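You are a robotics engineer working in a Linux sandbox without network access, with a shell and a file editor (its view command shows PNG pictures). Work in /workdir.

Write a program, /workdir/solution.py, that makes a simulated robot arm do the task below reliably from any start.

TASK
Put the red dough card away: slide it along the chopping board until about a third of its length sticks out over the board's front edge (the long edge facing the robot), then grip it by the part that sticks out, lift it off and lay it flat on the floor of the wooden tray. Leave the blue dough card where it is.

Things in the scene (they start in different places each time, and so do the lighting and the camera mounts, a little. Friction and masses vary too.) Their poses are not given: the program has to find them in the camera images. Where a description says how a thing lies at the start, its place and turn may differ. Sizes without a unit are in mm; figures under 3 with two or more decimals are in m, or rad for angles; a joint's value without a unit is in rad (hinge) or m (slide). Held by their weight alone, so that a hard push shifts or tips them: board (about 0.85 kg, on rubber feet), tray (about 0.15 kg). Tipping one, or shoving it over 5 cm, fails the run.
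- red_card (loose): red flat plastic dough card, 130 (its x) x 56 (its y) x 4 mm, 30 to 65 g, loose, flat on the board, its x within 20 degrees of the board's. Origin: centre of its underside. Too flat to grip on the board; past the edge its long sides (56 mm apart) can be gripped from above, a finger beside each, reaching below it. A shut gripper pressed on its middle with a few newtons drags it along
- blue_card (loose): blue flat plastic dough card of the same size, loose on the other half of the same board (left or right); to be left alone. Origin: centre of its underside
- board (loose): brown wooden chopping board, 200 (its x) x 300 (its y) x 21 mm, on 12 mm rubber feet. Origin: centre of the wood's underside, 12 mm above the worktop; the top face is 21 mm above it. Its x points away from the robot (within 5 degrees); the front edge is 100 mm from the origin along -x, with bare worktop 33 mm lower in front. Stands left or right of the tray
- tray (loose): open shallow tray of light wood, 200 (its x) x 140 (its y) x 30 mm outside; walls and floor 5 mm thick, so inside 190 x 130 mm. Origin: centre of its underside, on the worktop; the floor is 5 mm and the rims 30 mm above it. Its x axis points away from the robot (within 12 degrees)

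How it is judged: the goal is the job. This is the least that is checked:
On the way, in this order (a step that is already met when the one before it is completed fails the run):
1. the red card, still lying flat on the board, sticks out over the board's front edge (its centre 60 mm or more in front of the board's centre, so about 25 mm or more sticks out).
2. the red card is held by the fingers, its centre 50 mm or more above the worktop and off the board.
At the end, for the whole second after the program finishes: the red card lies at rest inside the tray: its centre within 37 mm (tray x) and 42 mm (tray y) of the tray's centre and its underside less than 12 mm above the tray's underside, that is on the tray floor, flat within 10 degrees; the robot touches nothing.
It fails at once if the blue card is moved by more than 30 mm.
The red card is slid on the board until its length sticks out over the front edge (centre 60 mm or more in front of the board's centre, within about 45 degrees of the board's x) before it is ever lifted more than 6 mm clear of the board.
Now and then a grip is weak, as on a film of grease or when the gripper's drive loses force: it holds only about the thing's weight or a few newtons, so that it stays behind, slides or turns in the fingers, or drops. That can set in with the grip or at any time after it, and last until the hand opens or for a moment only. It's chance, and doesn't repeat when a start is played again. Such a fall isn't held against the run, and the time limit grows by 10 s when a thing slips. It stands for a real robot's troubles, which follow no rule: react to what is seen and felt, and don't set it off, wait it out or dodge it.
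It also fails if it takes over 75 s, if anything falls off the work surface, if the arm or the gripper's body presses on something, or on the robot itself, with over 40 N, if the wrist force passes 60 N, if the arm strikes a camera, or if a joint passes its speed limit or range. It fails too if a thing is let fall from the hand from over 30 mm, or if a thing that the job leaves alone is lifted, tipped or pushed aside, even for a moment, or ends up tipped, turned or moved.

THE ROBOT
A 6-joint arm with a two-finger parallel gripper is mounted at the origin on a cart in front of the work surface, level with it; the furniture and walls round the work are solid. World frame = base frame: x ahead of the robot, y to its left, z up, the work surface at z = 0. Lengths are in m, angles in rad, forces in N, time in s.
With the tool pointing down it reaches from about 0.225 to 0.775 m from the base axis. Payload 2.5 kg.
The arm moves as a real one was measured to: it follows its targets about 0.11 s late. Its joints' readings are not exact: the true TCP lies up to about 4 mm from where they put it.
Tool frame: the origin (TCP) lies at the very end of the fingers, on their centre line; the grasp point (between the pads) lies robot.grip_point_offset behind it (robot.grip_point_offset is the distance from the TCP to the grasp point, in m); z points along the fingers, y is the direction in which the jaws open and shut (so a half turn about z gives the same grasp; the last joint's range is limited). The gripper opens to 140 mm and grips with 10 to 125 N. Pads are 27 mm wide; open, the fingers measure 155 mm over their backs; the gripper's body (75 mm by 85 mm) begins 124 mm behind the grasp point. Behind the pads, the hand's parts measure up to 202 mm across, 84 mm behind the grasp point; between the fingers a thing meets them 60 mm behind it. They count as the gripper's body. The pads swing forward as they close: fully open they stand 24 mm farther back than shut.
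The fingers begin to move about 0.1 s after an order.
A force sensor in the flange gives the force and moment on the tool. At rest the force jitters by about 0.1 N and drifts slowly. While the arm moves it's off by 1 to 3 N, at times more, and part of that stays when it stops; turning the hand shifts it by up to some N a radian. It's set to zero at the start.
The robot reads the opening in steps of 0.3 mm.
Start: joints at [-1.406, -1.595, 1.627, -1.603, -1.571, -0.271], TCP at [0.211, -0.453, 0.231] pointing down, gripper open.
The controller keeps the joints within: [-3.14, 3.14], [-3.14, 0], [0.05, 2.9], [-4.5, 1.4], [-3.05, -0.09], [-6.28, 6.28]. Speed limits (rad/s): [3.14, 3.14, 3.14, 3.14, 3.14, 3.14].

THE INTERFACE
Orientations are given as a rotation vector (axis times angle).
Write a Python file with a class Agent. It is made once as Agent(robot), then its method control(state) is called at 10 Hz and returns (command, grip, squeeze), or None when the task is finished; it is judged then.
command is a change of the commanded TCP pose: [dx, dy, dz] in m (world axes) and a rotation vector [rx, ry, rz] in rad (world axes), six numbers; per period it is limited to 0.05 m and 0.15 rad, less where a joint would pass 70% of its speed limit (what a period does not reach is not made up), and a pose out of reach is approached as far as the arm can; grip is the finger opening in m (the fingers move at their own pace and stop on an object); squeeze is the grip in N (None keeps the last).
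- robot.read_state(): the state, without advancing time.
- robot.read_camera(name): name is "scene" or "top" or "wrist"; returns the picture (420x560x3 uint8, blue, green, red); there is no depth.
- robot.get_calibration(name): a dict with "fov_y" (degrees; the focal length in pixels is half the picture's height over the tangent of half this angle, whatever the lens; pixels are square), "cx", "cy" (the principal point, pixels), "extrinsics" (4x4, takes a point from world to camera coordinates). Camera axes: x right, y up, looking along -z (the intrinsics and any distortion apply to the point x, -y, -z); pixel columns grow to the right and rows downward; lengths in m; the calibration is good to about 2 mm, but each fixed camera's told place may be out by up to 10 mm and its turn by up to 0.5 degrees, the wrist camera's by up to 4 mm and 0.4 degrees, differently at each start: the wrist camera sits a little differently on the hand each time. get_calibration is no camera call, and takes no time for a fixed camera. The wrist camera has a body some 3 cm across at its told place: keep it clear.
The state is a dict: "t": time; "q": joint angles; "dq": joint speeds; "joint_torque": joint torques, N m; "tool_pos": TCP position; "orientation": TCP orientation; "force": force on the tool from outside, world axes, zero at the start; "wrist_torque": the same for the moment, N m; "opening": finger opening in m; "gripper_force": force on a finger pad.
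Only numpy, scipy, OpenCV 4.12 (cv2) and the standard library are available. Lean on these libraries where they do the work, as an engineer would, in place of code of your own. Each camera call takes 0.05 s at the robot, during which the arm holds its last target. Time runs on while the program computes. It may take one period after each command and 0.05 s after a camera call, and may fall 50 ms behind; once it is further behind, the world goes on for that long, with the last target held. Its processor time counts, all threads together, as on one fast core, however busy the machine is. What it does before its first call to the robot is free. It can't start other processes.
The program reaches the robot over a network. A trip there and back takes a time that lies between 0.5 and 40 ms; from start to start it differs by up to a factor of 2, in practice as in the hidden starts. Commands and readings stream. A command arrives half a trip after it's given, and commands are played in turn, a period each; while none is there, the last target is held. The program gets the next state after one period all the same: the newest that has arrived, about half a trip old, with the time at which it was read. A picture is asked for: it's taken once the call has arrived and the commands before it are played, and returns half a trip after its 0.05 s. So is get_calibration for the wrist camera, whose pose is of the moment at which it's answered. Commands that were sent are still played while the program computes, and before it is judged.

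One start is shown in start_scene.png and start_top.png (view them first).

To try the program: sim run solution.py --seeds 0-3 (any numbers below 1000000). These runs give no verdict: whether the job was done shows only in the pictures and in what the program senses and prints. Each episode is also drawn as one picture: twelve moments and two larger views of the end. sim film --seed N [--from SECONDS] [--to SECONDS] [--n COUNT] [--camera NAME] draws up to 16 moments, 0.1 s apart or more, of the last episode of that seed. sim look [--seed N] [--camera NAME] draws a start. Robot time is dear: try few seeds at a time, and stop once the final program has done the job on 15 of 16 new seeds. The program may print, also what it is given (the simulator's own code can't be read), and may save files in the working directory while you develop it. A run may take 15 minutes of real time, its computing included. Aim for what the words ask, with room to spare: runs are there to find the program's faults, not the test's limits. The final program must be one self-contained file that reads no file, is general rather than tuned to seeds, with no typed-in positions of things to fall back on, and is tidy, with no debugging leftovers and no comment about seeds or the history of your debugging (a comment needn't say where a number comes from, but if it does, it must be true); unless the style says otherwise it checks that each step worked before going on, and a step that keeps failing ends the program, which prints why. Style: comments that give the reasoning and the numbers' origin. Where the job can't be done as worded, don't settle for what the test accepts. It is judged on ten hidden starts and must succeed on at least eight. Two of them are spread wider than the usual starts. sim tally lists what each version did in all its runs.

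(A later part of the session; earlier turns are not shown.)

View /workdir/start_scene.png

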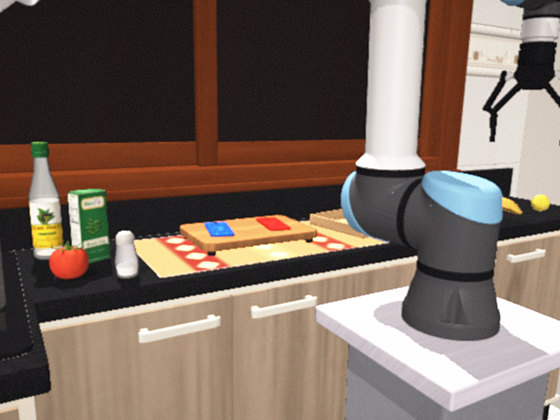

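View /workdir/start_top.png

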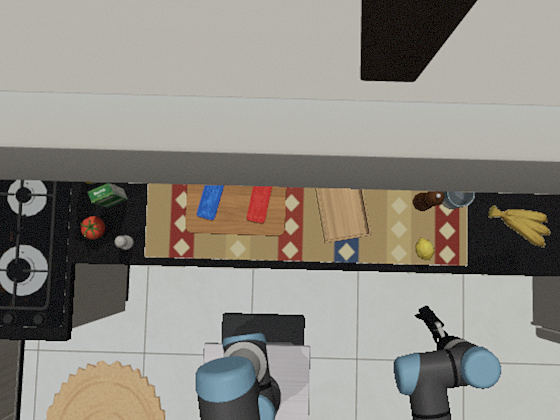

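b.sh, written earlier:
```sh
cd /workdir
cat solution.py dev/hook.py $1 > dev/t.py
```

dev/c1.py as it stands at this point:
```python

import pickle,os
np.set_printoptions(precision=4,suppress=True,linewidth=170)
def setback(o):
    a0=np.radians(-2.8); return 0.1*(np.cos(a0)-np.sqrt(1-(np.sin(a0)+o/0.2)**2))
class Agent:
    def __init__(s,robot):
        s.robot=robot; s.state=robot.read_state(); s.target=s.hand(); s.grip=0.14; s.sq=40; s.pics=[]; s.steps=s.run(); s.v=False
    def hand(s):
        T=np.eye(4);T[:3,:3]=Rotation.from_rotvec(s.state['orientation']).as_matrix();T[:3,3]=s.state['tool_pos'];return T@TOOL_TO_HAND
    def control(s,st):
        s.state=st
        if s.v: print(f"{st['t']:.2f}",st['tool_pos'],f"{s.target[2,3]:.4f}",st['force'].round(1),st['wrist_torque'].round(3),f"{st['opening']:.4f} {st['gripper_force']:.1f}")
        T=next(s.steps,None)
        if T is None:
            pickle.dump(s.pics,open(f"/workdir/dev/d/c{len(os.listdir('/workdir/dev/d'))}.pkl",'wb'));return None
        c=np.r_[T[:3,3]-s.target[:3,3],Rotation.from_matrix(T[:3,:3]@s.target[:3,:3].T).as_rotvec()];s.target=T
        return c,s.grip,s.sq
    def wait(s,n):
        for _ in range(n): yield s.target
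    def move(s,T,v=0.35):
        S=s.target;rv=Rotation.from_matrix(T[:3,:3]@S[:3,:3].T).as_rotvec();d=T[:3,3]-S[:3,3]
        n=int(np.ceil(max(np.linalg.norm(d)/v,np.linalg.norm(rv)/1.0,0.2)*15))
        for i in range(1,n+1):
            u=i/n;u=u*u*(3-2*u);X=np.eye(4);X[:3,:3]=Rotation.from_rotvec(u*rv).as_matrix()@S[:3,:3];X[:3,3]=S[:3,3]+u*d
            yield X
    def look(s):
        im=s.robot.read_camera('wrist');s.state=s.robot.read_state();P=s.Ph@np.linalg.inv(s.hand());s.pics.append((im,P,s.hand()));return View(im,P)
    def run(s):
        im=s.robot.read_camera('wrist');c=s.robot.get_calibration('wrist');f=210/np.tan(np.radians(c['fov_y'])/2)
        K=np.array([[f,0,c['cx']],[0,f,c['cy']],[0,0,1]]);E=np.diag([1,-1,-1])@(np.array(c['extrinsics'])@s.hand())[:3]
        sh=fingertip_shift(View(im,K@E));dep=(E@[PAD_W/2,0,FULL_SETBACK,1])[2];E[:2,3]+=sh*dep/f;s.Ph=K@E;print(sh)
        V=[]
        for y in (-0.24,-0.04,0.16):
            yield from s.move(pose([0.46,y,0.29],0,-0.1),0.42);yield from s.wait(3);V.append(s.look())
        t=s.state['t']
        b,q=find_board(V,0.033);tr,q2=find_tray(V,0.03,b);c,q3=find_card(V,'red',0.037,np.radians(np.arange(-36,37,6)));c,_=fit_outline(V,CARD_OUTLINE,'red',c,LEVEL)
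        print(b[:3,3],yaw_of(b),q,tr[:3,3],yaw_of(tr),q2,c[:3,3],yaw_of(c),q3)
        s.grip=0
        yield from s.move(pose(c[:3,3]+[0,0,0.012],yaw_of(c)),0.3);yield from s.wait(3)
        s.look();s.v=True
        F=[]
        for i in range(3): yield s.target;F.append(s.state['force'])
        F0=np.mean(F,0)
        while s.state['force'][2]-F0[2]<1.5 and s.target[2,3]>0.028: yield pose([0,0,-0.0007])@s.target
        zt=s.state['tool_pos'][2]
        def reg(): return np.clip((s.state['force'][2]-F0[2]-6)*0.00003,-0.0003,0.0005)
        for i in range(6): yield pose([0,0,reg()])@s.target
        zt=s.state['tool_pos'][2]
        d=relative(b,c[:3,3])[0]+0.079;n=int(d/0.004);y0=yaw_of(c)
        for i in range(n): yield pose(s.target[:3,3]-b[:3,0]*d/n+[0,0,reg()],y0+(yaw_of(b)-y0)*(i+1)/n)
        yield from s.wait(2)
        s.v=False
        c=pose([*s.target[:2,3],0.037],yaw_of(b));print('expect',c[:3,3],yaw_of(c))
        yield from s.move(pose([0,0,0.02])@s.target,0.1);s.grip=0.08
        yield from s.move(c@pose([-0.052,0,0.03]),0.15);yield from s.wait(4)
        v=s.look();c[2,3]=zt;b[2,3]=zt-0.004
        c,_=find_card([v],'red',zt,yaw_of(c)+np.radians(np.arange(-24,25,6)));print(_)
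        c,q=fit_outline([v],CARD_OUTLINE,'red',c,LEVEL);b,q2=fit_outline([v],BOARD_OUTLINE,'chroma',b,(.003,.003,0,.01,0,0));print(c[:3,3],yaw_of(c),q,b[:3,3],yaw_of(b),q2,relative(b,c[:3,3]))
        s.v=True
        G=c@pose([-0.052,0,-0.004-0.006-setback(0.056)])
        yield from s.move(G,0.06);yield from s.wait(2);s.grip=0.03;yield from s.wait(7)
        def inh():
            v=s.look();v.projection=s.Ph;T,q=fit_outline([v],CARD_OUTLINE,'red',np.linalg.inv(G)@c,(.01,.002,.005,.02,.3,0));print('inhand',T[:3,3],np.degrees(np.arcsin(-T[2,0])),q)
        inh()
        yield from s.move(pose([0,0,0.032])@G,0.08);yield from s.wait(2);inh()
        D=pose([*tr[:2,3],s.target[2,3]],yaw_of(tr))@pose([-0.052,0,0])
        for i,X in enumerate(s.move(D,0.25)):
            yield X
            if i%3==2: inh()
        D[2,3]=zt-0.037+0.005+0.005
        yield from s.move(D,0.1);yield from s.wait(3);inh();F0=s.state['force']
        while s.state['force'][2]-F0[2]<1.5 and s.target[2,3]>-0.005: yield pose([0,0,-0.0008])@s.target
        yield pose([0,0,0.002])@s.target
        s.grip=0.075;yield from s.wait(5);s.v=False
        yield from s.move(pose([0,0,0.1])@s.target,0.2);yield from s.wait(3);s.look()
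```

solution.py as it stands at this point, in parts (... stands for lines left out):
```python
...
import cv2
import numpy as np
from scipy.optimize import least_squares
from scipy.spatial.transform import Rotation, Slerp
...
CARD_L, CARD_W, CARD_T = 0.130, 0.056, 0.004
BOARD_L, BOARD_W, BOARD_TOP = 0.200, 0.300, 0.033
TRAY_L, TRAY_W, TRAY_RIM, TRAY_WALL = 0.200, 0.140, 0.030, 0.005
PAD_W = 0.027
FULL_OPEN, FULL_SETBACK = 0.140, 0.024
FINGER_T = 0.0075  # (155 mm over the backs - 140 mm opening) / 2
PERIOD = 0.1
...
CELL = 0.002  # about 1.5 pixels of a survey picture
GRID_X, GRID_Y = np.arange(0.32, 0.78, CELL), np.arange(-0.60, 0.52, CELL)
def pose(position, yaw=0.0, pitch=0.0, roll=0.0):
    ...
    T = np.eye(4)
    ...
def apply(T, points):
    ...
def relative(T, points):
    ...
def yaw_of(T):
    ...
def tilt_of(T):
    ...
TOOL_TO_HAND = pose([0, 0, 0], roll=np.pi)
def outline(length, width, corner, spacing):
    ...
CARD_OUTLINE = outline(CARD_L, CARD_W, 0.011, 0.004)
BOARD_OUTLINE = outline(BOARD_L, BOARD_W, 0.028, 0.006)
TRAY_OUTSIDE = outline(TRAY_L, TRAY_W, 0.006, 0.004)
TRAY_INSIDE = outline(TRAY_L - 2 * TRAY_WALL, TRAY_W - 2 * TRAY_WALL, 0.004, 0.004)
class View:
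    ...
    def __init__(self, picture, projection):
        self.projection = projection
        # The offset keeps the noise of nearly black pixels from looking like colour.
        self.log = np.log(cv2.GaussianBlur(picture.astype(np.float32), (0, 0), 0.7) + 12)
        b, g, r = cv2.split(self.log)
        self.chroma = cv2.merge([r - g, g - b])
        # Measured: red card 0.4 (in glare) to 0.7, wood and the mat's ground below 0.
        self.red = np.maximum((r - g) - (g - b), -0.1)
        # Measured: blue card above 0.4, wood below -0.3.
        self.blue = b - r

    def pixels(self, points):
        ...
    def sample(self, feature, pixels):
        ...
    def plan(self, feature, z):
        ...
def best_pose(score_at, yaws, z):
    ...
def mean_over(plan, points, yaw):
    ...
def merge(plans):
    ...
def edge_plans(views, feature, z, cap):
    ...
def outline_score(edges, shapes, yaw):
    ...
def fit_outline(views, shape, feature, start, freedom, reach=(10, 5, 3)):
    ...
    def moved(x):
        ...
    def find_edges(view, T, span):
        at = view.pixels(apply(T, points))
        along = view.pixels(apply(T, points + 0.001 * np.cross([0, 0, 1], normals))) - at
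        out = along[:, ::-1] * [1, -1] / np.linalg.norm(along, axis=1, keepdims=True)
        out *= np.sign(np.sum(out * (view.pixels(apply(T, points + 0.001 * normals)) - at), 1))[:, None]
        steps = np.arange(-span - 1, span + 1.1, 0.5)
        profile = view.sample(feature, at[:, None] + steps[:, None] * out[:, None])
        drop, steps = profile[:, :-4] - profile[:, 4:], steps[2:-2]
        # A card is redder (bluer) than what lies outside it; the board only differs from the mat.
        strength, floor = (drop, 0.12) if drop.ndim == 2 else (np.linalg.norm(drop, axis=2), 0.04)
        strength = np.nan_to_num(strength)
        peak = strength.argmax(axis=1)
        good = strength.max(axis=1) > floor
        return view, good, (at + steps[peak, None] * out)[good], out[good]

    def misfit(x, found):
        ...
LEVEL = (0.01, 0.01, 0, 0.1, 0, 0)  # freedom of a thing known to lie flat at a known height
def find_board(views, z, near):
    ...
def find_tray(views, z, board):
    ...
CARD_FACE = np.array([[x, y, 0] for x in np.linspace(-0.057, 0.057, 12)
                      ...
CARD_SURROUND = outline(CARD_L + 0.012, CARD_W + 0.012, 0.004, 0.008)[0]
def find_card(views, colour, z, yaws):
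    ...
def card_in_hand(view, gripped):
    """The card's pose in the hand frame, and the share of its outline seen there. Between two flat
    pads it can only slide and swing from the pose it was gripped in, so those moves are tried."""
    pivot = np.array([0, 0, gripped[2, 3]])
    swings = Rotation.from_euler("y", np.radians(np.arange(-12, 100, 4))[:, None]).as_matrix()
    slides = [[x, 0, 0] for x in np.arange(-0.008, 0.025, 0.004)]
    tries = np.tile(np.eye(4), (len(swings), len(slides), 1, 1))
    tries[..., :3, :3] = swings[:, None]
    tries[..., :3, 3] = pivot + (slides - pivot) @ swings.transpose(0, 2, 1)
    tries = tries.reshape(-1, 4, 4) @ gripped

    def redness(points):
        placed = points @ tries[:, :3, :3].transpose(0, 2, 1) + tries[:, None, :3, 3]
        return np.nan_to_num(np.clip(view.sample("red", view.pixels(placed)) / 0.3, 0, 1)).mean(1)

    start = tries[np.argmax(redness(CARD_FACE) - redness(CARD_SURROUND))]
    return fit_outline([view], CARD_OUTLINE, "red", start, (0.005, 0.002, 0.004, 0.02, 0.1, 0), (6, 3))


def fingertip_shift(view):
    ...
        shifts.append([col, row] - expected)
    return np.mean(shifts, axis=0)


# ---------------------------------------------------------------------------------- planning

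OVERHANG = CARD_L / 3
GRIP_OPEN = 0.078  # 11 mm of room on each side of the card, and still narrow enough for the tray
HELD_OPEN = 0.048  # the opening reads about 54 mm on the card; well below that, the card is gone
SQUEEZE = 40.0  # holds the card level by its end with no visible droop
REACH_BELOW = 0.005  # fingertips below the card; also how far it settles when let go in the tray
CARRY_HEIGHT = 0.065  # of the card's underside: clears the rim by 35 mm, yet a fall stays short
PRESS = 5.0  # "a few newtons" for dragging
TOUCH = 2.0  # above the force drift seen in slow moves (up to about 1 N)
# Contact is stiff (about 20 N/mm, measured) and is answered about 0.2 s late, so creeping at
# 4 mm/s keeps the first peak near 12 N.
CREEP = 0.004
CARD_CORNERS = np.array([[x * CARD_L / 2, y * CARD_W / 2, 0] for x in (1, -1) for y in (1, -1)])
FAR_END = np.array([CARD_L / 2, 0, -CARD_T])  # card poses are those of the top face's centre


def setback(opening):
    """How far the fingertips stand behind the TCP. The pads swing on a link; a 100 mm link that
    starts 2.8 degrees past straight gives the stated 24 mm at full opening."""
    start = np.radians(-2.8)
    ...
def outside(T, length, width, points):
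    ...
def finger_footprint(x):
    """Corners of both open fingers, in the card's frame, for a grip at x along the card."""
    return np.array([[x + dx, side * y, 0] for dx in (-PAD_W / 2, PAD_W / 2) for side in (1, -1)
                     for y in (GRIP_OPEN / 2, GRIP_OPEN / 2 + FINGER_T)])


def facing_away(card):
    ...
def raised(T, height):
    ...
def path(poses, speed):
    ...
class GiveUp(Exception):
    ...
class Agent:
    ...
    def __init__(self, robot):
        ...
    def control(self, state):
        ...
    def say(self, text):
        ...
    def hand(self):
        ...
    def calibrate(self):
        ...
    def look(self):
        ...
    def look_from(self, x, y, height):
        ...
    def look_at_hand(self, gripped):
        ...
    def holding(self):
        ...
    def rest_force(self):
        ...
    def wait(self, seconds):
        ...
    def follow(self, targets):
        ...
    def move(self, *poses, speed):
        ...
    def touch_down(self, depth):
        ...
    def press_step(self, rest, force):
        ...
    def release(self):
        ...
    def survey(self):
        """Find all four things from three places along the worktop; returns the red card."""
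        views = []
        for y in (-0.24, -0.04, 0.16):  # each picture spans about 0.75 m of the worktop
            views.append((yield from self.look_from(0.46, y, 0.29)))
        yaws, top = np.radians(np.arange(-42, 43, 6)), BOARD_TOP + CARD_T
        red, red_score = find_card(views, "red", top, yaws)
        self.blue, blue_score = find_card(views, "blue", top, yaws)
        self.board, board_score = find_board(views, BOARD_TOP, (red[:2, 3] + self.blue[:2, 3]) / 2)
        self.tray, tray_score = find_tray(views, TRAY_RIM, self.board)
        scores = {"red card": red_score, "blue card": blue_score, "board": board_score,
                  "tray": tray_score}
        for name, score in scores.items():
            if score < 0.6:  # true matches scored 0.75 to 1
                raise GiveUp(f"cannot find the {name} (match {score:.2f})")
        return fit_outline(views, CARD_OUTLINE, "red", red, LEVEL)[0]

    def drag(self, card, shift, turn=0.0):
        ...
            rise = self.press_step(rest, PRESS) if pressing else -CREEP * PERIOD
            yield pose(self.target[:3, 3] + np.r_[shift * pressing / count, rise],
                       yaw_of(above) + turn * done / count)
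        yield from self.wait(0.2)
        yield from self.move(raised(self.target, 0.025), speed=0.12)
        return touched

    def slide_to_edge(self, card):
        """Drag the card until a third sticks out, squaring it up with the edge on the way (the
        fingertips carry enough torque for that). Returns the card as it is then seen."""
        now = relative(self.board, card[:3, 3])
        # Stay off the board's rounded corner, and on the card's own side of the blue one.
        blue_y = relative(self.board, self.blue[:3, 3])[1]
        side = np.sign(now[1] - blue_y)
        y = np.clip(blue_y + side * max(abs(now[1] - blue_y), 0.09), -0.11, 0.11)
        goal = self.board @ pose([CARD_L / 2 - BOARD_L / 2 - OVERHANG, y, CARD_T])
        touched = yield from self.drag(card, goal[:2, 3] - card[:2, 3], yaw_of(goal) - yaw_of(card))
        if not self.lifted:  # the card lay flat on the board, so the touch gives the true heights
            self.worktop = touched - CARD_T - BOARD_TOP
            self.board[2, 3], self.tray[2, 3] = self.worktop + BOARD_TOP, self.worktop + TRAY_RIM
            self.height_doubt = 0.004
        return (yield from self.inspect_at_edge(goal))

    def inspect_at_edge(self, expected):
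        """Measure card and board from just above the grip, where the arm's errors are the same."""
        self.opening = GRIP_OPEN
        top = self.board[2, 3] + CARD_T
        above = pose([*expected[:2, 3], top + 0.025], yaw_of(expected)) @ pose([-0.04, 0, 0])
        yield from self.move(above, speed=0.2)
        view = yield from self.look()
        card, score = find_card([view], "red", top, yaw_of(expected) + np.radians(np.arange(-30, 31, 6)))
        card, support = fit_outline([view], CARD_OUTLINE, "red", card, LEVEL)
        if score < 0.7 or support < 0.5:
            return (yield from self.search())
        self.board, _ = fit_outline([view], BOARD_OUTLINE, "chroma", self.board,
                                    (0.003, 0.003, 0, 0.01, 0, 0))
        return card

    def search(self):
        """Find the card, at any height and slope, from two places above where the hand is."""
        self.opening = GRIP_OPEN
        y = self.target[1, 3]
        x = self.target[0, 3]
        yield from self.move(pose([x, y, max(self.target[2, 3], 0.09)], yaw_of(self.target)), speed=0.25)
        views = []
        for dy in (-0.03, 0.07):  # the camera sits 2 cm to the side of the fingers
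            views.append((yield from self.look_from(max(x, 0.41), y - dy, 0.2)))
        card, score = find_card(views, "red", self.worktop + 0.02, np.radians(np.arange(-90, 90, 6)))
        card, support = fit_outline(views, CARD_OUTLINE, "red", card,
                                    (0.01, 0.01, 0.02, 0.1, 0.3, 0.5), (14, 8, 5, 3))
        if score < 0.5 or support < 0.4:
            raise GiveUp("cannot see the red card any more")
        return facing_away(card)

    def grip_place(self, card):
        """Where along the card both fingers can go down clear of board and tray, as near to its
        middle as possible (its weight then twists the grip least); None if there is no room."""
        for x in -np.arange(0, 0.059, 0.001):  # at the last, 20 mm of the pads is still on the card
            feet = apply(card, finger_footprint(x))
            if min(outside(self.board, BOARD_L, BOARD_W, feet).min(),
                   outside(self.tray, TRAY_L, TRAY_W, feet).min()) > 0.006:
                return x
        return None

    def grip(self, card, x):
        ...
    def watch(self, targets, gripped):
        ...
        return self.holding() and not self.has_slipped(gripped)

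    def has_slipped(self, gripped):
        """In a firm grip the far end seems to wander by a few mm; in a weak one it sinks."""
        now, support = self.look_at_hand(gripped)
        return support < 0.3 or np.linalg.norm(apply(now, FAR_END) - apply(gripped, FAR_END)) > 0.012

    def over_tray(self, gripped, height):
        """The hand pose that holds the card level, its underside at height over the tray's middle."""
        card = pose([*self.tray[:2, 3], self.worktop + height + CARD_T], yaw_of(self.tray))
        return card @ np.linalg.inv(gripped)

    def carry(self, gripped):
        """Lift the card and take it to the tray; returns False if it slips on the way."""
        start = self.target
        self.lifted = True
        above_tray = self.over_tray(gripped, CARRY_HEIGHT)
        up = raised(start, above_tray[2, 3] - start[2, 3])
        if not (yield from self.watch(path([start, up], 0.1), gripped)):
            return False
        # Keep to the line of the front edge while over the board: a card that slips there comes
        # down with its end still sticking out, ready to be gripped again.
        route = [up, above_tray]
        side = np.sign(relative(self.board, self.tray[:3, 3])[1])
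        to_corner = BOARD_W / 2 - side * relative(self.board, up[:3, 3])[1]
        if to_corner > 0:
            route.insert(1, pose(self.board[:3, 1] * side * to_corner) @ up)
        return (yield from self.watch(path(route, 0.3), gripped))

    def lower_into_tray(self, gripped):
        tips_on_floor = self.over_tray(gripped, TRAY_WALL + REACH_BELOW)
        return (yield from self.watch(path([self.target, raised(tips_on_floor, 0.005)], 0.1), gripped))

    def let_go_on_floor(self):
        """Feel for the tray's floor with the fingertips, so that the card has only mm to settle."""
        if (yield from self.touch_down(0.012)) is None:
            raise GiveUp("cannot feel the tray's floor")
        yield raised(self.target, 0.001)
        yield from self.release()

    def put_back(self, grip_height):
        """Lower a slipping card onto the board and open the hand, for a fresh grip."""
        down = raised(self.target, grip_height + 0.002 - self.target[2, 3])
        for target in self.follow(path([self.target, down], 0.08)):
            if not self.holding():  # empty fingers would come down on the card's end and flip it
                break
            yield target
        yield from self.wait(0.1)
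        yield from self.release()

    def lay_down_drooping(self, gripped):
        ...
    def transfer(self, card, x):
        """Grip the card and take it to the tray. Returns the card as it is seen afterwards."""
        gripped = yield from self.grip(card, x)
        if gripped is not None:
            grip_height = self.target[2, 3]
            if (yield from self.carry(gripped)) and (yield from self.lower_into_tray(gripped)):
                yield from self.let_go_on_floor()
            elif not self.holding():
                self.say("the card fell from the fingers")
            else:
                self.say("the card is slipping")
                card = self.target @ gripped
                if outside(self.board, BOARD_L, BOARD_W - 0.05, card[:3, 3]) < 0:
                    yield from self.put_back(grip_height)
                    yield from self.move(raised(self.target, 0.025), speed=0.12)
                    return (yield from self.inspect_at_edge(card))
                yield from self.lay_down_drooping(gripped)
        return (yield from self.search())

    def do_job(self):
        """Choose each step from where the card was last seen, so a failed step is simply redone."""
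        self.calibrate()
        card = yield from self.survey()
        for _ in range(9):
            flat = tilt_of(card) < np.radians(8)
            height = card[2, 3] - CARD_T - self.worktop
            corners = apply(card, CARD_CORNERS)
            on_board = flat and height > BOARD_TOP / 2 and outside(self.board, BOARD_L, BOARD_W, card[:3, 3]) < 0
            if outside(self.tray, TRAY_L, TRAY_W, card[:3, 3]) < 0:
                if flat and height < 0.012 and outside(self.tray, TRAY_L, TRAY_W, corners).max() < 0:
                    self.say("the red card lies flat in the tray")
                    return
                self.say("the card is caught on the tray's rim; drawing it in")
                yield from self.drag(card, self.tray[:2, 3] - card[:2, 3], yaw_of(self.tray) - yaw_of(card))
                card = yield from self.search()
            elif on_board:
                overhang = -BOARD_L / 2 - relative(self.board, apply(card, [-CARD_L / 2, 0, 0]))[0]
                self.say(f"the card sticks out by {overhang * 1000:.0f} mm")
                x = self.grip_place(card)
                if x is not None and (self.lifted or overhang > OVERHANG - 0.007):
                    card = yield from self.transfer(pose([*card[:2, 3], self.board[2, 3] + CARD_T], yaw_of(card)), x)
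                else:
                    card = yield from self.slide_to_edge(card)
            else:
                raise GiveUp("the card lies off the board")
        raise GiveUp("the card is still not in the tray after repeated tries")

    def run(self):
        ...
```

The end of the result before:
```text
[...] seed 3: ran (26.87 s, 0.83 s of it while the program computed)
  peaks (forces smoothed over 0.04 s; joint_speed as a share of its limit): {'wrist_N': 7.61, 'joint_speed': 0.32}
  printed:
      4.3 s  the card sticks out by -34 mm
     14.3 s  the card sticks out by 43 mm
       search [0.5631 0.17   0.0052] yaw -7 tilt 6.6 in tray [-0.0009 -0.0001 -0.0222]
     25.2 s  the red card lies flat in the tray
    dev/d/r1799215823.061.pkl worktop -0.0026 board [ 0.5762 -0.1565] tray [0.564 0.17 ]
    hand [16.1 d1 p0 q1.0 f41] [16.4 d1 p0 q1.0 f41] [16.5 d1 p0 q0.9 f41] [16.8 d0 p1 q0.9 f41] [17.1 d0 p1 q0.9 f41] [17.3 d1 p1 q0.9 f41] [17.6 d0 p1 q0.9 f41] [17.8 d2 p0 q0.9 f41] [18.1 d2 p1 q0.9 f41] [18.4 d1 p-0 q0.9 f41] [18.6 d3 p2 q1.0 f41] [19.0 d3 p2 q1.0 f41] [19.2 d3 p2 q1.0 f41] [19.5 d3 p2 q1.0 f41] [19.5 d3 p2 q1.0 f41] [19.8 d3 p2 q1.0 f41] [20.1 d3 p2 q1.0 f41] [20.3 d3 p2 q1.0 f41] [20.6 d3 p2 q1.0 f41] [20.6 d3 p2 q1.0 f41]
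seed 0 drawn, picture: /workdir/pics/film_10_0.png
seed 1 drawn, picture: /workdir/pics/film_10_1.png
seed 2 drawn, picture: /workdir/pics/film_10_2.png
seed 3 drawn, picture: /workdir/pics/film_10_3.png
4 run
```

```bash
cd /workdir; cat > dev/show.py <<'E'
import sys,pickle,cv2,numpy as np
np.set_printoptions(precision=4,suppress=True,linewidth=170)
pics,tr,*_=pickle.load(open(sys.argv[1],'rb'));a,b=map(float,sys.argv[2:4])
if len(sys.argv)>4:
  for st,T in tr:
    if a<=st['t']<=b: print(f"{st['t']:.2f}",st['tool_pos'],st['force'].round(1),st['wrist_torque'].round(2),f"{st['opening']:.4f} {st['gripper_force']:.1f}")
I=[]
for im,st,_ in pics:
    if a<=st['t']<=b: im=im.copy();cv2.putText(im,f"{st['t']:.1f}",(5,410),0,1,(0,255,0),2);I.append(im)
I=I[-12:]
while len(I)%4: I.append(I[0]*0)
cv2.imwrite('m1.png',cv2.resize(np.vstack([np.hstack(I[i:i+4]) for i in range(0,len(I),4)]),None,fx=.8,fy=.8,interpolation=cv2.INTER_AREA))
E
python3 dev/show.py dev/d/r1799215830.259.pkl 15 26 v
```

View /workdir/m1.png

```text
15.01 [0.4659 0.2366 0.0227] [0.  0.8 0.7] [0.03 0.05 0.05] 0.0556 2.5
15.11 [0.4659 0.2366 0.0229] [-2.7  1.   4.5] [-0.17  0.77 -0.  ] 0.0536 40.8
15.21 [0.4659 0.2366 0.0229] [-2.4  0.8  4.6] [-0.17  0.74 -0.  ] 0.0536 40.8
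15.31 [0.4659 0.2366 0.0229] [-2.3  0.8  4.6] [-0.16  0.73 -0.  ] 0.0536 40.8
15.41 [0.4658 0.2366 0.0235] [ 0.3  1.  -0.7] [-0.03  0.05  0.01] 0.0536 40.4
15.51 [0.4657 0.2365 0.0269] [-0.8  2.1 -0.8] [-0.04  0.05 -0.  ] 0.0536 40.4
15.66 [0.4658 0.2365 0.0352] [ 0.1  1.3 -1.7] [-0.02  0.04  0.  ] 0.0536 40.4
15.76 [0.4659 0.2365 0.0431] [-0.2  2.1 -0.4] [-0.    0.03 -0.01] 0.0536 40.4
15.91 [0.466  0.2366 0.0515] [ 0.1  2.1 -0.5] [-0.03  0.04  0.  ] 0.0536 40.4
16.07 [0.4659 0.2361 0.0545] [-0.3  1.6  0.1] [ 0.02  0.03 -0.01] 0.0536 40.4
16.17 [0.4657 0.2335 0.0546] [-0.1  1.6 -0.6] [0.05 0.04 0.  ] 0.0536 40.4
16.32 [0.4652 0.2264 0.0546] [ 0.2  2.2 -0.4] [0.08 0.04 0.  ] 0.0536 40.4
16.42 [0.4647 0.2171 0.0547] [ 0.7  1.7 -0.5] [0.05 0.03 0.01] 0.0536 40.4
16.57 [0.4637 0.2017 0.0547] [-0.3  2.2 -0.4] [ 0.15  0.02 -0.02] 0.0536 40.4
16.68 [0.4628 0.1868 0.0547] [-0.6  1.7 -1.1] [0.07 0.03 0.01] 0.0536 40.0
16.82 [0.4615 0.1651 0.0547] [-1.1  2.3  0. ] [0.18 0.02 0.  ] 0.0532 45.5
16.93 [0.4603 0.1456 0.0547] [-0.7  1.3  0.9] [ 0.05  0.02 -0.01] 0.0532 45.5
17.08 [0.4586 0.1186 0.0547] [ 0.3  4.9 -0.3] [0.23 0.01 0.  ] 0.0532 45.5
17.18 [0.4573 0.096  0.0547] [-1.6  1.  -1. ] [0.05 0.03 0.  ] 0.0532 45.5
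17.33 [0.4553 0.0659 0.0547] [-0.1  4.   0. ] [ 0.22  0.02 -0.01] 0.0532 45.5
17.43 [0.4539 0.041  0.0547] [-0.2  1.7 -1.8] [ 0.05  0.02 -0.01] 0.0532 45.5
17.69 [0.4517 0.0122 0.0547] [ 0.   1.1 -0.4] [ 0.    0.04 -0.  ] 0.0532 45.5
17.79 [0.4517 0.0087 0.0547] [-0.8  1.5 -0.5] [ 0.07  0.03 -0.02] 0.0532 45.5
17.89 [0.4518 0.0009 0.0547] [-0.3  1.7 -1.1] [ 0.08  0.04 -0.01] 0.0532 45.5
17.99 [ 0.4518 -0.0113  0.0547] [-0.4  1.3 -0.2] [ 0.05  0.03 -0.  ] 0.0532 45.5
18.09 [ 0.4519 -0.0273  0.0547] [ 0.3  1.9 -0.6] [ 0.04  0.03 -0.01] 0.0532 45.5
18.19 [ 0.452  -0.0464  0.0547] [1.2 1.  0. ] [ 0.02  0.04 -0.  ] 0.0532 45.5
18.29 [ 0.452  -0.0679  0.0547] [ 0.2  2.  -0.4] [ 0.02  0.03 -0.01] 0.0532 45.5
18.39 [ 0.4521 -0.0912  0.0547] [ 0.2 -0.1 -1.4] [ 0.01  0.03 -0.  ] 0.0532 45.5
18.49 [ 0.4522 -0.1154  0.0547] [ 0.7  2.1 -1.6] [0.   0.03 0.  ] 0.0532 45.5
18.59 [ 0.4522 -0.1401  0.0547] [-0.2  1.4 -1.5] [-0.02  0.02  0.  ] 0.0532 45.5
18.69 [ 0.4522 -0.1644  0.0547] [1.  0.5 1. ] [-0.04  0.04  0.  ] 0.0532 45.5
18.79 [ 0.4522 -0.1877  0.0547] [1.1 1.9 0.5] [-0.05  0.04  0.  ] 0.0532 45.5
18.89 [ 0.4521 -0.2093  0.0547] [ 0.7  1.3 -1.6] [-0.05  0.03 -0.  ] 0.0532 45.5
18.99 [ 0.4521 -0.2285  0.0547] [ 1.   1.6 -1.3] [-0.06  0.03 -0.  ] 0.0532 45.5
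19.09 [ 0.452  -0.2446  0.0547] [-0.3  0.1 -1.9] [-0.09  0.03 -0.02] 0.0532 45.5
19.19 [ 0.452  -0.257   0.0546] [ 0.2  0.6 -0.5] [-0.09  0.03 -0.  ] 0.0532 45.5
19.29 [ 0.4519 -0.2649  0.0547] [ 0.3  0.2 -0.4] [-0.11  0.03  0.  ] 0.0532 45.5
19.50 [ 0.452  -0.2689  0.054 ] [ 0.7  1.  -0.6] [-0.02  0.02  0.01] 0.0532 45.5
19.60 [ 0.4521 -0.269   0.0503] [-0.4  0.6  0.4] [-0.02  0.02 -0.01] 0.0532 45.5
19.70 [ 0.4521 -0.2692  0.0424] [-0.2  0.4  0. ] [-0.01  0.03  0.01] 0.0532 45.5
19.80 [ 0.452  -0.2692  0.032 ] [-0.2  1.1  0.1] [-0.01  0.03 -0.02] 0.0532 45.5
19.90 [ 0.4519 -0.2693  0.0216] [-0.8  1.7 -1.1] [-0.    0.03 -0.  ] 0.0532 45.5
20.00 [ 0.4517 -0.2693  0.0137] [-0.1  0.4 -1.5] [-0.    0.02  0.  ] 0.0532 45.5
20.10 [ 0.4518 -0.2694  0.0096] [-0.5  0.7 -1.1] [-0.01  0.03 -0.01] 0.0532 45.5
20.20 [ 0.4517 -0.2694  0.007 ] [-0.3  1.2 -0.7] [-0.01  0.02 -0.01] 0.0532 45.5
20.30 [ 0.4515 -0.2693  0.0051] [-0.3  0.7 -0.6] [-0.01 -0.01 -0.01] 0.0546 22.4
20.40 [ 0.4515 -0.2694  0.0047] [-0.1  0.9 -0.3] [-0.    0.02 -0.  ] 0.0549 16.3
20.50 [ 0.4515 -0.2694  0.0047] [-0.2  0.8 -0.5] [-0.01  0.01 -0.01] 0.0549 16.1
20.60 [ 0.4515 -0.2694  0.0047] [-0.3  0.8 -0.4] [ 0.    0.02 -0.  ] 0.0549 16.1
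20.70 [ 0.4515 -0.2694  0.0047] [-0.3  0.9 -0.4] [0.01 0.01 0.  ] 0.0549 16.1
20.80 [ 0.4515 -0.2694  0.0046] [-0.2  0.6 -0.1] [-0.01  0.02 -0.01] 0.0549 16.1
20.90 [ 0.4515 -0.2694  0.0043] [-0.5  0.2 -0.1] [-0.01  0.02 -0.02] 0.0549 16.1
21.00 [ 0.4515 -0.2694  0.0039] [-0.1  1.1 -0.2] [-0.01  0.01 -0.01] 0.0549 16.1
21.10 [ 0.4515 -0.2694  0.0035] [ 0.3  1.6 -0.5] [-0.01  0.02 -0.01] 0.0549 16.1
21.20 [ 0.4515 -0.2694  0.0031] [-0.5  1.1 -0.4] [-0.01  0.01 -0.01] 0.0549 16.1
21.30 [ 0.4515 -0.2694  0.0027] [-0.5  1.6 -0.5] [ 0.    0.02 -0.01] 0.0549 16.1
21.40 [ 0.4515 -0.2694  0.0023] [-0.   1.1 -0.6] [-0.    0.02 -0.  ] 0.0549 16.0
21.50 [ 0.4515 -0.2694  0.0019] [ 0.2  1.3 -0.3] [-0.01  0.02 -0.01] 0.0549 16.0
21.60 [ 0.4515 -0.2694  0.0015] [-0.3  1.  -0. ] [-0.01  0.02  0.  ] 0.0549 16.0
21.70 [ 0.4515 -0.2694  0.0011] [0.  0.8 0.3] [-0.02  0.02  0.  ] 0.0549 16.0
21.80 [ 0.4515 -0.2694  0.0007] [ 0.   0.8 -0.2] [-0.02  0.02  0.  ] 0.0549 16.0
21.90 [ 0.4515 -0.2694  0.0003] [-0.1  0.6  2.2] [0.13 0.08 0.  ] 0.0549 17.4
22.00 [ 0.4517 -0.2695  0.0003] [0.2 0.5 4. ] [0.16 0.07 0.01] 0.0553 16.3
22.10 [ 0.4516 -0.2694  0.0004] [ 0.3  0.4 -0.4] [-0.01  0.   -0.  ] 0.0553 14.1
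22.20 [ 0.4515 -0.2694  0.0009] [-0.  1. -0.] [-0.01  0.    0.  ] 0.0553 14.1
22.30 [ 0.4515 -0.2694  0.0011] [0.6 1.1 0.4] [-0.01  0.01  0.01] 0.0766 0.0
22.40 [ 0.4515 -0.2694  0.0011] [0.1 0.8 0. ] [-0.01 -0.    0.  ] 0.0780 0.0
22.50 [ 0.4515 -0.2694  0.0011] [0.  0.7 0.1] [-0.02  0.01  0.01] 0.0780 0.0
22.60 [ 0.4515 -0.2694  0.0011] [0.2 0.9 0. ] [-0.01  0.01  0.  ] 0.0780 0.0
22.70 [ 0.4514 -0.2693  0.0023] [0.4 1.  0.1] [-0.01  0.01  0.  ] 0.0780 0.0
22.80 [ 0.4513 -0.2692  0.0095] [-0.6  0.5 -1.3] [-0.    0.01 -0.01] 0.0780 0.0
22.90 [ 0.4514 -0.2693  0.025 ] [-0.5  0.3 -0.7] [-0.02  0.02 -0.01] 0.0780 0.0
23.00 [ 0.4516 -0.2695  0.0453] [-1.3  0.   0.1] [-0.01 -0.   -0.01] 0.0780 0.0
23.10 [ 0.4518 -0.2697  0.0657] [-0.5  0.5  0.1] [-0.   -0.01 -0.01] 0.0780 0.0
23.20 [ 0.4519 -0.2697  0.0813] [0.4 0.9 1.1] [-0.01 -0.01 -0.  ] 0.0780 0.0
23.30 [ 0.4516 -0.2685  0.0917] [-0.2  0.7 -1.3] [-0.07 -0.02 -0.01] 0.0780 0.0
23.40 [ 0.4514 -0.2633  0.1109] [ 0.4  1.6 -2.6] [-0.09  0.   -0.02] 0.0780 0.0
23.50 [ 0.4519 -0.2546  0.1449] [-0.6  0.4  0.9] [-0.03  0.07 -0.02] 0.0780 0.0
23.60 [ 0.4522 -0.246   0.1786] [0.8 1.  3. ] [0.09 0.17 0.  ] 0.0780 0.0
23.70 [ 0.452  -0.2411  0.1964] [-0.3  1.6  2.9] [0.07 0.21 0.  ] 0.0780 0.0
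23.80 [ 0.4517 -0.2397  0.1998] [-0.4  0.5  0.9] [ 0.01  0.2  -0.01] 0.0780 0.0
23.90 [ 0.4515 -0.2394  0.2   ] [-0.6  0.6  0.8] [-0.02  0.2  -0.01] 0.0780 0.0
24.05 [ 0.4516 -0.2425  0.2001] [-0.1  2.1  0.3] [0.2  0.2  0.02] 0.0780 0.0
24.15 [ 0.4519 -0.2588  0.2004] [ 0.4  3.9 -0.3] [0.31 0.19 0.04] 0.0780 0.0
24.25 [ 0.4521 -0.2893  0.2004] [-0.1  0.8 -0.6] [0.05 0.19 0.  ] 0.0780 0.0
24.35 [ 0.4518 -0.3196  0.2001] [-1.1 -1.7  0.4] [-0.28  0.21 -0.03] 0.0780 0.0
24.45 [ 0.4515 -0.3356  0.1998] [-0.1 -0.7 -0.2] [-0.3   0.2  -0.04] 0.0780 0.0
24.55 [ 0.4514 -0.339   0.1998] [0.2 0.9 0.2] [-0.06  0.19 -0.02] 0.0780 0.0
24.65 [ 0.4515 -0.3394  0.1999] [0.  0.8 0.3] [-0.02  0.2  -0.01] 0.0780 0.0
24.96 [ 0.4515 -0.3394  0.2   ] [0.1 1.  0.2] [-0.02  0.2   0.  ] 0.0780 0.0
25.06 [ 0.4515 -0.3394  0.2   ] [0.  0.9 0.4] [-0.01  0.2  -0.01] 0.0780 0.0
```

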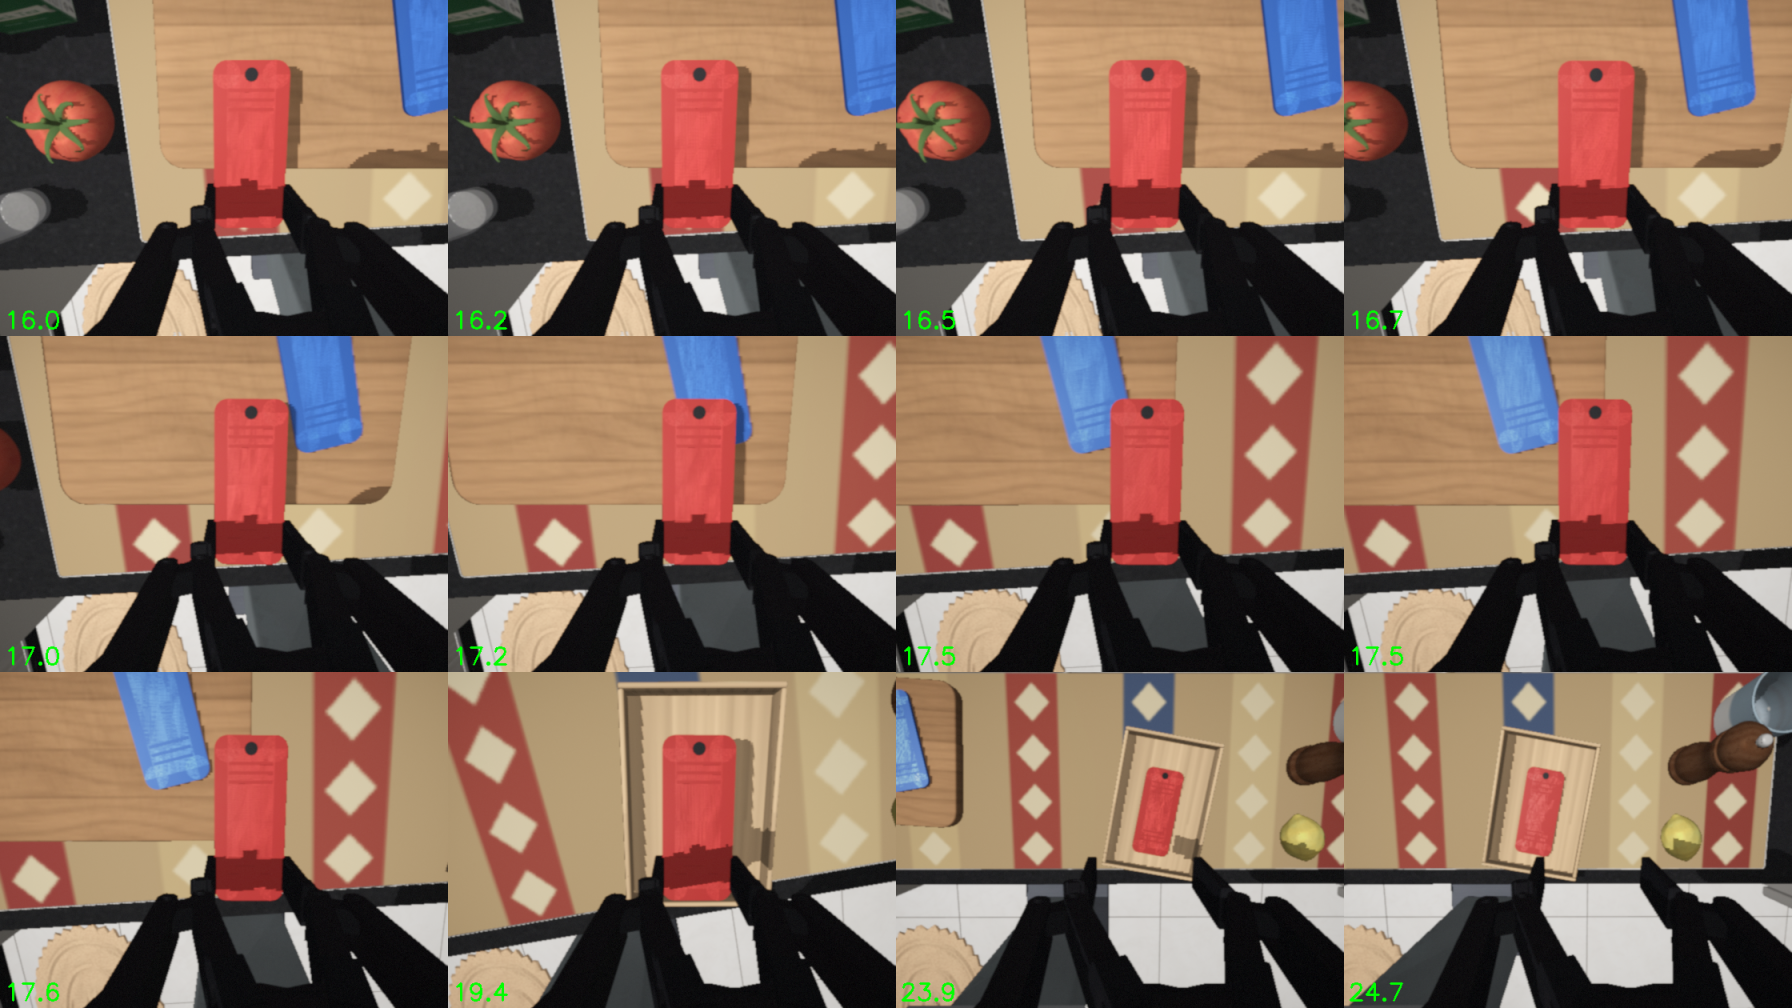

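```bash
cd /workdir; python3 - <<'E'
s=open('solution.py').read()
s=s.replace('''        # The offset keeps the noise of nearly black pixels from looking like colour.
        self.log = np.log(cv2.GaussianBlur(picture.astype(np.float32), (0, 0), 0.7) + 12)
''','''        smooth = cv2.GaussianBlur(picture.astype(np.float32), (0, 0), 0.7)
        # R - 2G + B is about 0 on wood, mat and fingers, lit or not, and 70 to 130 on the red card.
        # It is linear in the pixel values, so a blurred edge is found at its true place.
        self.red_edge = cv2.transform(smooth, np.float32([[1, -2, 1]]))
        self.log = np.log(smooth + 12)  # the offset keeps noise in black from looking like colour
''')
s=s.replace('CARD_OUTLINE, "red"','CARD_OUTLINE, "red_edge"').replace('(drop, 0.12)','(drop, 12)').replace("A card is redder (bluer)","The card is redder")
open('solution.py','w').write(s)
E
cat > dev/off.py <<'E'
import sys;sys.path.insert(0,'/workdir')
from solution import *
import pickle,glob
np.set_printoptions(precision=4,suppress=True,linewidth=170)
def H(st):
    T=pose(st['tool_pos']);T[:3,:3]=Rotation.from_rotvec(st['orientation']).as_matrix();return T@TOOL_TO_HAND
for f in sorted(glob.glob('dev/d/r*.pkl')):
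    pics,tr,b,tray,blue,wt=pickle.load(open(f,'rb'))
    W=lambda p:View(p[0],p[2]@np.linalg.inv(H(p[1])))
    V=[W(p) for p in pics[-2:]]
    c,s=find_card(V,'red',wt+.02,np.radians(np.arange(-90,90,6)));c,q=fit_outline(V,CARD_OUTLINE,'red_edge',c,(0.01, 0.01, 0.02, 0.1, 0.3, 0.5), (14, 8, 5, 3))
    print(f[-12:],'z %.4f'%(c[2,3]-wt),np.degrees(c[2,:2]).round(1),round(s,2),round(q,2),end=' | ')
    g=pose([.042,0,.0116])
    for p in pics[5:-2]:
        T,q=card_in_hand(View(p[0],p[2]),g);print(f"{(apply(T,FAR_END)-apply(g,FAR_END))[2]*1000:.0f}/{np.degrees(-T[2,0]):.0f}",end=' ')
    print()
    V=[W(p) for p in pics[1:4]];out=[]
    for col in ('red','blue'):
        plan=merge([np.clip(v.plan(col,.037)/.3,0,1) for v in V]);y=np.radians(np.arange(-42,43,6));c,s=find_card(V,col,.037,y)
        m=np.hypot(GRID_X[:,None]-c[0,3],GRID_Y-c[1,3])>.07
        out.append((round(s,2),round(best_pose(lambda yaw:(mean_over(plan,CARD_FACE,yaw)-.5*mean_over(plan,CARD_SURROUND,yaw))*m,y,0)[1],2)))
    e=edge_plans(V,'log',.03,.08);m=(np.abs(GRID_Y-b[1,3])>.21)*(np.hypot(GRID_X[:,None]-tray[0,3],GRID_Y-tray[1,3])>.02)
    print('      ',out,find_board(V,.033,b[:2,3])[1],find_tray(V,.03,b)[1],best_pose(lambda y:outline_score(e,[TRAY_OUTSIDE,TRAY_INSIDE],y)*m,np.radians(np.arange(-21,22,1.5)),0)[1])
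E
python3 dev/off.py
```

```text
5823.061.pkl z 0.0093 [-0.5  1.9] 1.0 1.0 | 2/-0 1/0 1/0 1/1 4/-4 2/0 4/-4 5/-5 2/0 2/-0 -0/1 -2/2 -1/2 -1/2 -1/2 -1/1 -1/2 -2/2 -1/2 -1/1 
       [(1.0, 0.5), (1.0, 0.45)] 0.8728281259536743 0.939371645450592 0.6638155579566956
5824.153.pkl z 0.0082 [-0.1  2.4] 1.0 1.0 | -0/1 0/1 0/1 0/1 0/1 -1/1 -0/1 -2/1 -1/2 -0/1 -2/1 -1/1 -1/1 -1/1 -2/2 -2/2 -2/2 -2/2 
       [(1.0, 0.54), (1.0, 0.44)] 0.8962680697441101 0.8786752820014954 0.7308261394500732
5824.380.pkl z 0.0086 [-1.5 -1.1] 1.0 1.0 | 1/-0 2/-1 2/-0 1/-0 1/-0 -1/1 1/-0 -0/0 -2/1 0/-0 -1/1 -0/1 -1/1 -0/0 -1/0 -0/1 -1/1 -0/0 
       [(1.0, 0.62), (1.0, 0.44)] 0.8165122270584106 0.7796504497528076 0.5655789971351624
5830.259.pkl z 0.0065 [-0.6  1.5] 1.0 1.0 | 0/-1 1/-3 0/-1 2/-4 2/-4 -1/-0 -9/3 -9/4 -11/5 -9/1 -12/5 -12/5 
       [(1.0, 0.51), (1.0, 0.45)] 0.8493322730064392 0.939214289188385 0.7158385515213013
```

```bash
cd /workdir; python3 - <<'E'
s=open('solution.py').read()
def rep(a,b):
    global s
    assert s.count(a)==1,a
    s=s.replace(a,b)
def between(a,b,new):
    global s
    i=s.index(a);j=s.index(b,i);s=s[:i]+new+s[j:]
rep("GRIP_OPEN = 0.078  # 11 mm of room on each side of the card, and still narrow enough for the tray","GRIP_OPEN = 0.072  # 8 mm of room on each side of the card; fits the tray and the gap beside it")
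rep('''    """Corners of both open fingers, in the card's frame, for a grip at x along the card."""
    return np.array([[x + dx, side * y, 0] for dx in (-PAD_W / 2, PAD_W / 2) for side in (1, -1)
                     for y in (GRIP_OPEN / 2, GRIP_OPEN / 2 + FINGER_T)])
''','''    """Corners of both open fingertips, in the card's frame, for a grip at x along the card."""
    return np.array([[x + dx, side * y, -CARD_T - REACH_BELOW] for dx in (-PAD_W / 2, PAD_W / 2)
                     for side in (1, -1) for y in (GRIP_OPEN / 2, GRIP_OPEN / 2 + FINGER_T)])


def level(T, z):
    """The pose laid flat at height z."""
    return pose([*T[:2, 3], z], yaw_of(T))
''')
rep('''        y = np.clip(blue_y + side * max(abs(now[1] - blue_y), 0.09), -0.11, 0.11)''','''        limit = max(0.11, abs(now[1]))
        y = np.clip(blue_y + side * max(abs(now[1] - blue_y), 0.09), -limit, limit)''')
rep("pose([*expected[:2, 3], top + 0.025], yaw_of(expected))","level(expected, top + 0.025)")
rep('''        y = self.target[1, 3]
        x = self.target[0, 3]
        yield from self.move(pose([x, y, max(self.target[2, 3], 0.09)], yaw_of(self.target)), speed=0.25)
''','''        x, y, z = self.target[:3, 3]
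        yield from self.move(raised(self.target, max(0, 0.09 - z)), speed=0.25)
''')
between("    def grip_place","    def watch",'''    def clearance(self, points):
        """The least distance of the points from board and tray, seen from above."""
        return min(outside(self.board, BOARD_L, BOARD_W, points).min(),
                   outside(self.tray, TRAY_L, TRAY_W, points).min())

    def grip_place(self, card):
        """Where along the card both fingers can go down clear of board and tray, as near to its
        middle as possible (its weight then twists the grip least); None if there is no room."""
        for x in -np.arange(0, 0.059, 0.001):  # at the last, 20 mm of the pads is still on the card
            if self.clearance(apply(card, finger_footprint(x))) > 0.006:
                return x
        return None

    def grip(self, card, x):
        """Close the fingers on the card's long sides. Returns the card's pose in the hand."""
        self.opening = GRIP_OPEN
        grip = card @ pose([x, 0, -CARD_T - REACH_BELOW - setback(CARD_W)])
        yield from self.move(grip @ pose([0, 0, 0.04]), speed=0.25)
        room = apply(card, finger_footprint(x))[:, 2].min() - self.worktop
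        if room < 0.004:
            # A card that fell onto the worktop leaves no room below it: feel for the surface and
            # stand off by as much as the pads will swing forward.
            yield from self.move(raised(grip, 0.003 - room), speed=0.08)
            if (yield from self.touch_down(0.012)) is None:
                raise GiveUp("cannot feel the worktop beside the fallen card")
            yield raised(self.target, setback(GRIP_OPEN) - setback(CARD_W) + 0.0004)
        else:
            rest = self.state["force"][2]
            yield from self.move(grip, speed=0.08)
            yield from self.wait(0.2)
            if self.state["force"][2] - rest > 6:
                self.say("a finger came down on something")
                return None
        self.opening = CARD_W - 0.025
        yield from self.wait(0.5)
        if not self.holding():
            self.say("the fingers closed on nothing")
            return None
        return np.linalg.inv(self.target) @ card

''')
between("    def over_tray","        if not (yield from self.watch(path([start",'''    def carry(self, gripped):
        """Lift the card and take it to the tray; returns False if it slips on the way."""
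        self.lifted = True
        start, height = self.target, self.worktop + CARRY_HEIGHT + CARD_T
        up, above_tray = (level(T, height) @ np.linalg.inv(gripped)
                          for T in (start @ gripped, self.tray))
''')
between("    def lower_into_tray","    def let_go",'''    def lower_into_tray(self, gripped):
        """Stop with the fingertips 5 mm above the floor; returns False if the card slips."""
        low = level(self.target, self.worktop + TRAY_WALL + 0.005 - setback(CARD_W))
        return (yield from self.watch(path([self.target, low], 0.1), gripped))

''')
rep("def put_back(self, grip_height)","def put_back(self, gripped)")
rep("down = raised(self.target, grip_height + 0.002 - self.target[2, 3])","down = level(self.target, self.board[2, 3] + CARD_T - gripped[2, 3] + 0.002)")
rep("            grip_height = self.target[2, 3]\n","")
rep("self.put_back(grip_height)","self.put_back(gripped)")
between("    def do_job","    def run",'''    def next_step(self, card):
        """The step that suits where the card lies, or None once it is flat on the tray's floor."""
        flat = tilt_of(card) < np.radians(8)  # a flat card measures up to about 3 degrees
        height = card[2, 3] - CARD_T - self.worktop
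        corners = apply(card, CARD_CORNERS)

        if outside(self.tray, TRAY_L, TRAY_W, card[:3, 3]) < 0:
            off_centre = np.abs(relative(self.tray, card[:3, 3])[:2]).max()
            if flat and height < 0.012 and off_centre < 0.03:
                return None
            self.say("the card is not yet flat in the middle of the tray; drawing it in")
            return self.shift_to(card, self.tray)

        if flat and height > BOARD_TOP / 2 and outside(self.board, BOARD_L, BOARD_W, card[:3, 3]) < 0:
            card = level(card, self.board[2, 3] + CARD_T)
            overhang = -BOARD_L / 2 - relative(self.board, apply(card, [-CARD_L / 2, 0, 0]))[0]
            self.say(f"the card is on the board, {max(overhang, 0) * 1000:.0f} mm over its edge")
            x = self.grip_place(card)
            # After a slip, any overhang that the fingers can use will do.
            if x is not None and (self.lifted or overhang > OVERHANG - 0.007):
                return self.transfer(card, x)
            return self.slide_to_edge(card)

        self.say("the card has come off the board")
        if flat and height < 0.01:
            card = level(card, self.worktop + CARD_T)
            free = self.clearance(corners) > 0  # it is thin enough to slide under the board
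        else:
            # It can be gripped while it leans lengthwise on an edge, but not when it leans sideways.
            free = abs(card[2, 1]) < np.radians(8) and 0 < card[2, 0] < np.sin(np.radians(40))
        x = self.grip_place(card)
        if free and x is not None:
            return self.transfer(card, x)
        side = np.sign(self.tray[1, 3] - self.board[1, 3])
        gap_y = (self.board[1, 3] + self.tray[1, 3] + side * (BOARD_W - TRAY_W) / 2) / 2
        return self.shift_to(card, pose([card[0, 3], gap_y, 0]))

    def do_job(self):
        """Every step ends with a look at the card, so one that failed is simply chosen again."""
        self.calibrate()
        card = yield from self.survey()
        for _ in range(MAX_STEPS):
            step = self.next_step(card)
            if step is None:
                self.say("done: the red card lies flat in the tray")
                return
            card = yield from step
        raise GiveUp(f"the card is still not in the tray after {MAX_STEPS} steps")

''')
rep('''    def slide_to_edge''','''    def shift_to(self, card, goal):
        """Drag a fallen card to a better place. Returns the card as it is then seen."""
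        yield from self.drag(card, goal[:2, 3] - card[:2, 3], yaw_of(goal) - yaw_of(card))
        return (yield from self.search())

    def slide_to_edge''')
rep("CREEP = 0.004\n","CREEP = 0.004\nMAX_STEPS = 8  # two are needed when all goes well; each takes about 10 s\n")
open('solution.py','w').write(s)
E
cat > dev/fault.py <<'E'

_B=Agent
class Agent(_B):
    fired=None;over=False
    def control(s,st):
        c=super().control(st)
        if c is None or s.over: return c
        if s.fired is None and s.lifted and s.holding() and s.opening<0.04:
            side=np.sign(s.tray[1,3]-s.board[1,3]);y=st['tool_pos'][1]
            where={'lift':True,'blue':side*(y-s.blue[1,3])>-0.05,'edge':side*(y-s.board[1,3])>0.125,'gap':side*(y-s.board[1,3])>0.175,'rim':side*(y-s.tray[1,3])>-0.085,'tray':side*(y-s.tray[1,3])>-0.005}[WHERE]
            if where: s.fired=st['t'];print('FAULT',st['t'],st['tool_pos'])
        if s.fired is not None:
            if s.opening>0.06 or st['t']-s.fired>DUR: s.over=True
            else: return c[0],OPEN,c[2]
        return c
E
cat > dev/f.sh <<'E'
cd /workdir; sh dev/b.sh dev/fault.py; echo "WHERE='$1';OPEN=$2;DUR=$3" >> dev/t.py; sim run dev/t.py --seeds $4
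E
sh dev/f.sh gap 0.062 0.25 1; sh dev/f.sh gap 0.0558 99 2
```

```text
seed 1: ran (36.64 s, 0.66 s of it while the program computed)
  peaks (forces smoothed over 0.04 s; joint_speed as a share of its limit): {'wrist_N': 13.02, 'joint_speed': 0.32}
  printed:
      4.3 s  the card is on the board, 0 mm over its edge
     14.8 s  the card is on the board, 43 mm over its edge
    FAULT 18.3833 [ 0.4716 -0.1267  0.0547]
     18.7 s  the card is slipping
       search [ 0.5342 -0.0642  0.0006] yaw 4 tilt 2.4 in tray [-0.0518 -0.1536 -0.0266]
     20.8 s  the card has come off the board
     26.3 s  the card is slipping
       search [0.5867 0.0883 0.0053] yaw -2 tilt 2.4 in tray [-0.0033  0.0002 -0.022 ]
     35.1 s  done: the red card lies flat in the tray
    dev/d/r1799216009.974.pkl worktop -0.0027 board [ 0.5808 -0.3286] tray [0.59  0.088]
    hand [16.8 d1 p-1 q0.9 f41] [17.0 d1 p-0 q0.9 f41] [17.2 d1 p-0 q0.9 f41] [17.4 d1 p-0 q0.9 f41] [17.7 d1 p-0 q0.9 f41] [18.0 d0 p1 q0.9 f41] [18.2 d0 p-0 q0.9 f41] [18.5 d0 p-0 q1.0 f41] [18.7 d6 p2 q0.2 f0] [18.7 d28 p-11 q0.1 f0] [18.7 d79 p41 q0.1 f0] [25.6 d4 p2 q0.9 f40] [25.8 d5 p3 q0.8 f40] [26.1 d3 p1 q0.8 f40] [26.3 d42 p32 q0.6 f40] [26.3 d42 p31 q0.6 f40] [26.8 d3 p1 q0.9 f40] [26.8 d5 p4 q0.7 f40] [27.9 d1 p-1 q0.8 f40]
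seed 1 drawn, picture: /workdir/pics/film_11_1.png
1 run
seed 2: ran (40.04 s, 0.7 s of it while the program computed)
  peaks (forces smoothed over 0.04 s; joint_speed as a share of its limit): {'wrist_N': 8.81, 'joint_speed': 0.32}
  printed:
      4.3 s  the card is on the board, 0 mm over its edge
     13.7 s  the card is on the board, 43 mm over its edge
     15.9 s  the card is slipping
     18.1 s  the card is on the board, 42 mm over its edge
     20.3 s  the card is slipping
     22.5 s  the card is on the board, 43 mm over its edge
     24.7 s  the card is slipping
     26.9 s  the card is on the board, 43 mm over its edge
    FAULT 31.2417 [ 0.4533 -0.0501  0.0546]
       search [ 0.4977 -0.2784  0.0039] yaw -11 tilt 1.9 in tray [-0.0002 -0.0004 -0.0234]
     38.4 s  done: the red card lies flat in the tray
    dev/d/r1799216069.997.pkl worktop -0.0027 board [0.5818 0.1551] tray [ 0.498 -0.278]
    hand [15.6 d0 p-1 q1.0 f41] [15.9 d12 p-4 q0.9 f41] [20.1 d1 p-0 q1.0 f41] [20.3 d12 p-4 q0.9 f41] [24.5 d1 p-1 q1.0 f41] [24.7 d12 p-4 q0.9 f41] [28.9 d1 p-1 q1.0 f41] [29.2 d11 p-3 q0.9 f41] [29.3 d0 p-1 q1.0 f41] [29.6 d2 p3 q0.8 f41] [29.8 d0 p-1 q0.9 f41] [30.1 d0 p-1 q1.0 f41] [30.3 d0 p-1 q1.0 f41] [30.6 d0 p0 q0.9 f41] [30.8 d2 p1 q1.0 f41] [31.1 d3 p1 q0.9 f41] [31.3 d1 p1 q1.0 f41] [31.6 d4 p2 q1.0 f3] [31.9 d3 p2 q1.0 f3] [32.1 d2 p1 q1.0 f3] [32.4 d3 p2 q1.0 f3] [32.7 d4 p2 q1.0 f3] [32.7 d4 p2 q1.0 f3] [33.0 d3 p2 q1.0 f3] [33.2 d2 p1 q1.0 f3] [33.5 d5 p2 q1.0 f3] [33.7 d6 p3 q1.0 f3] [33.7 d5 p2 q1.0 f3]
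seed 2 drawn, picture: /workdir/pics/film_12_2.png
1 run
```

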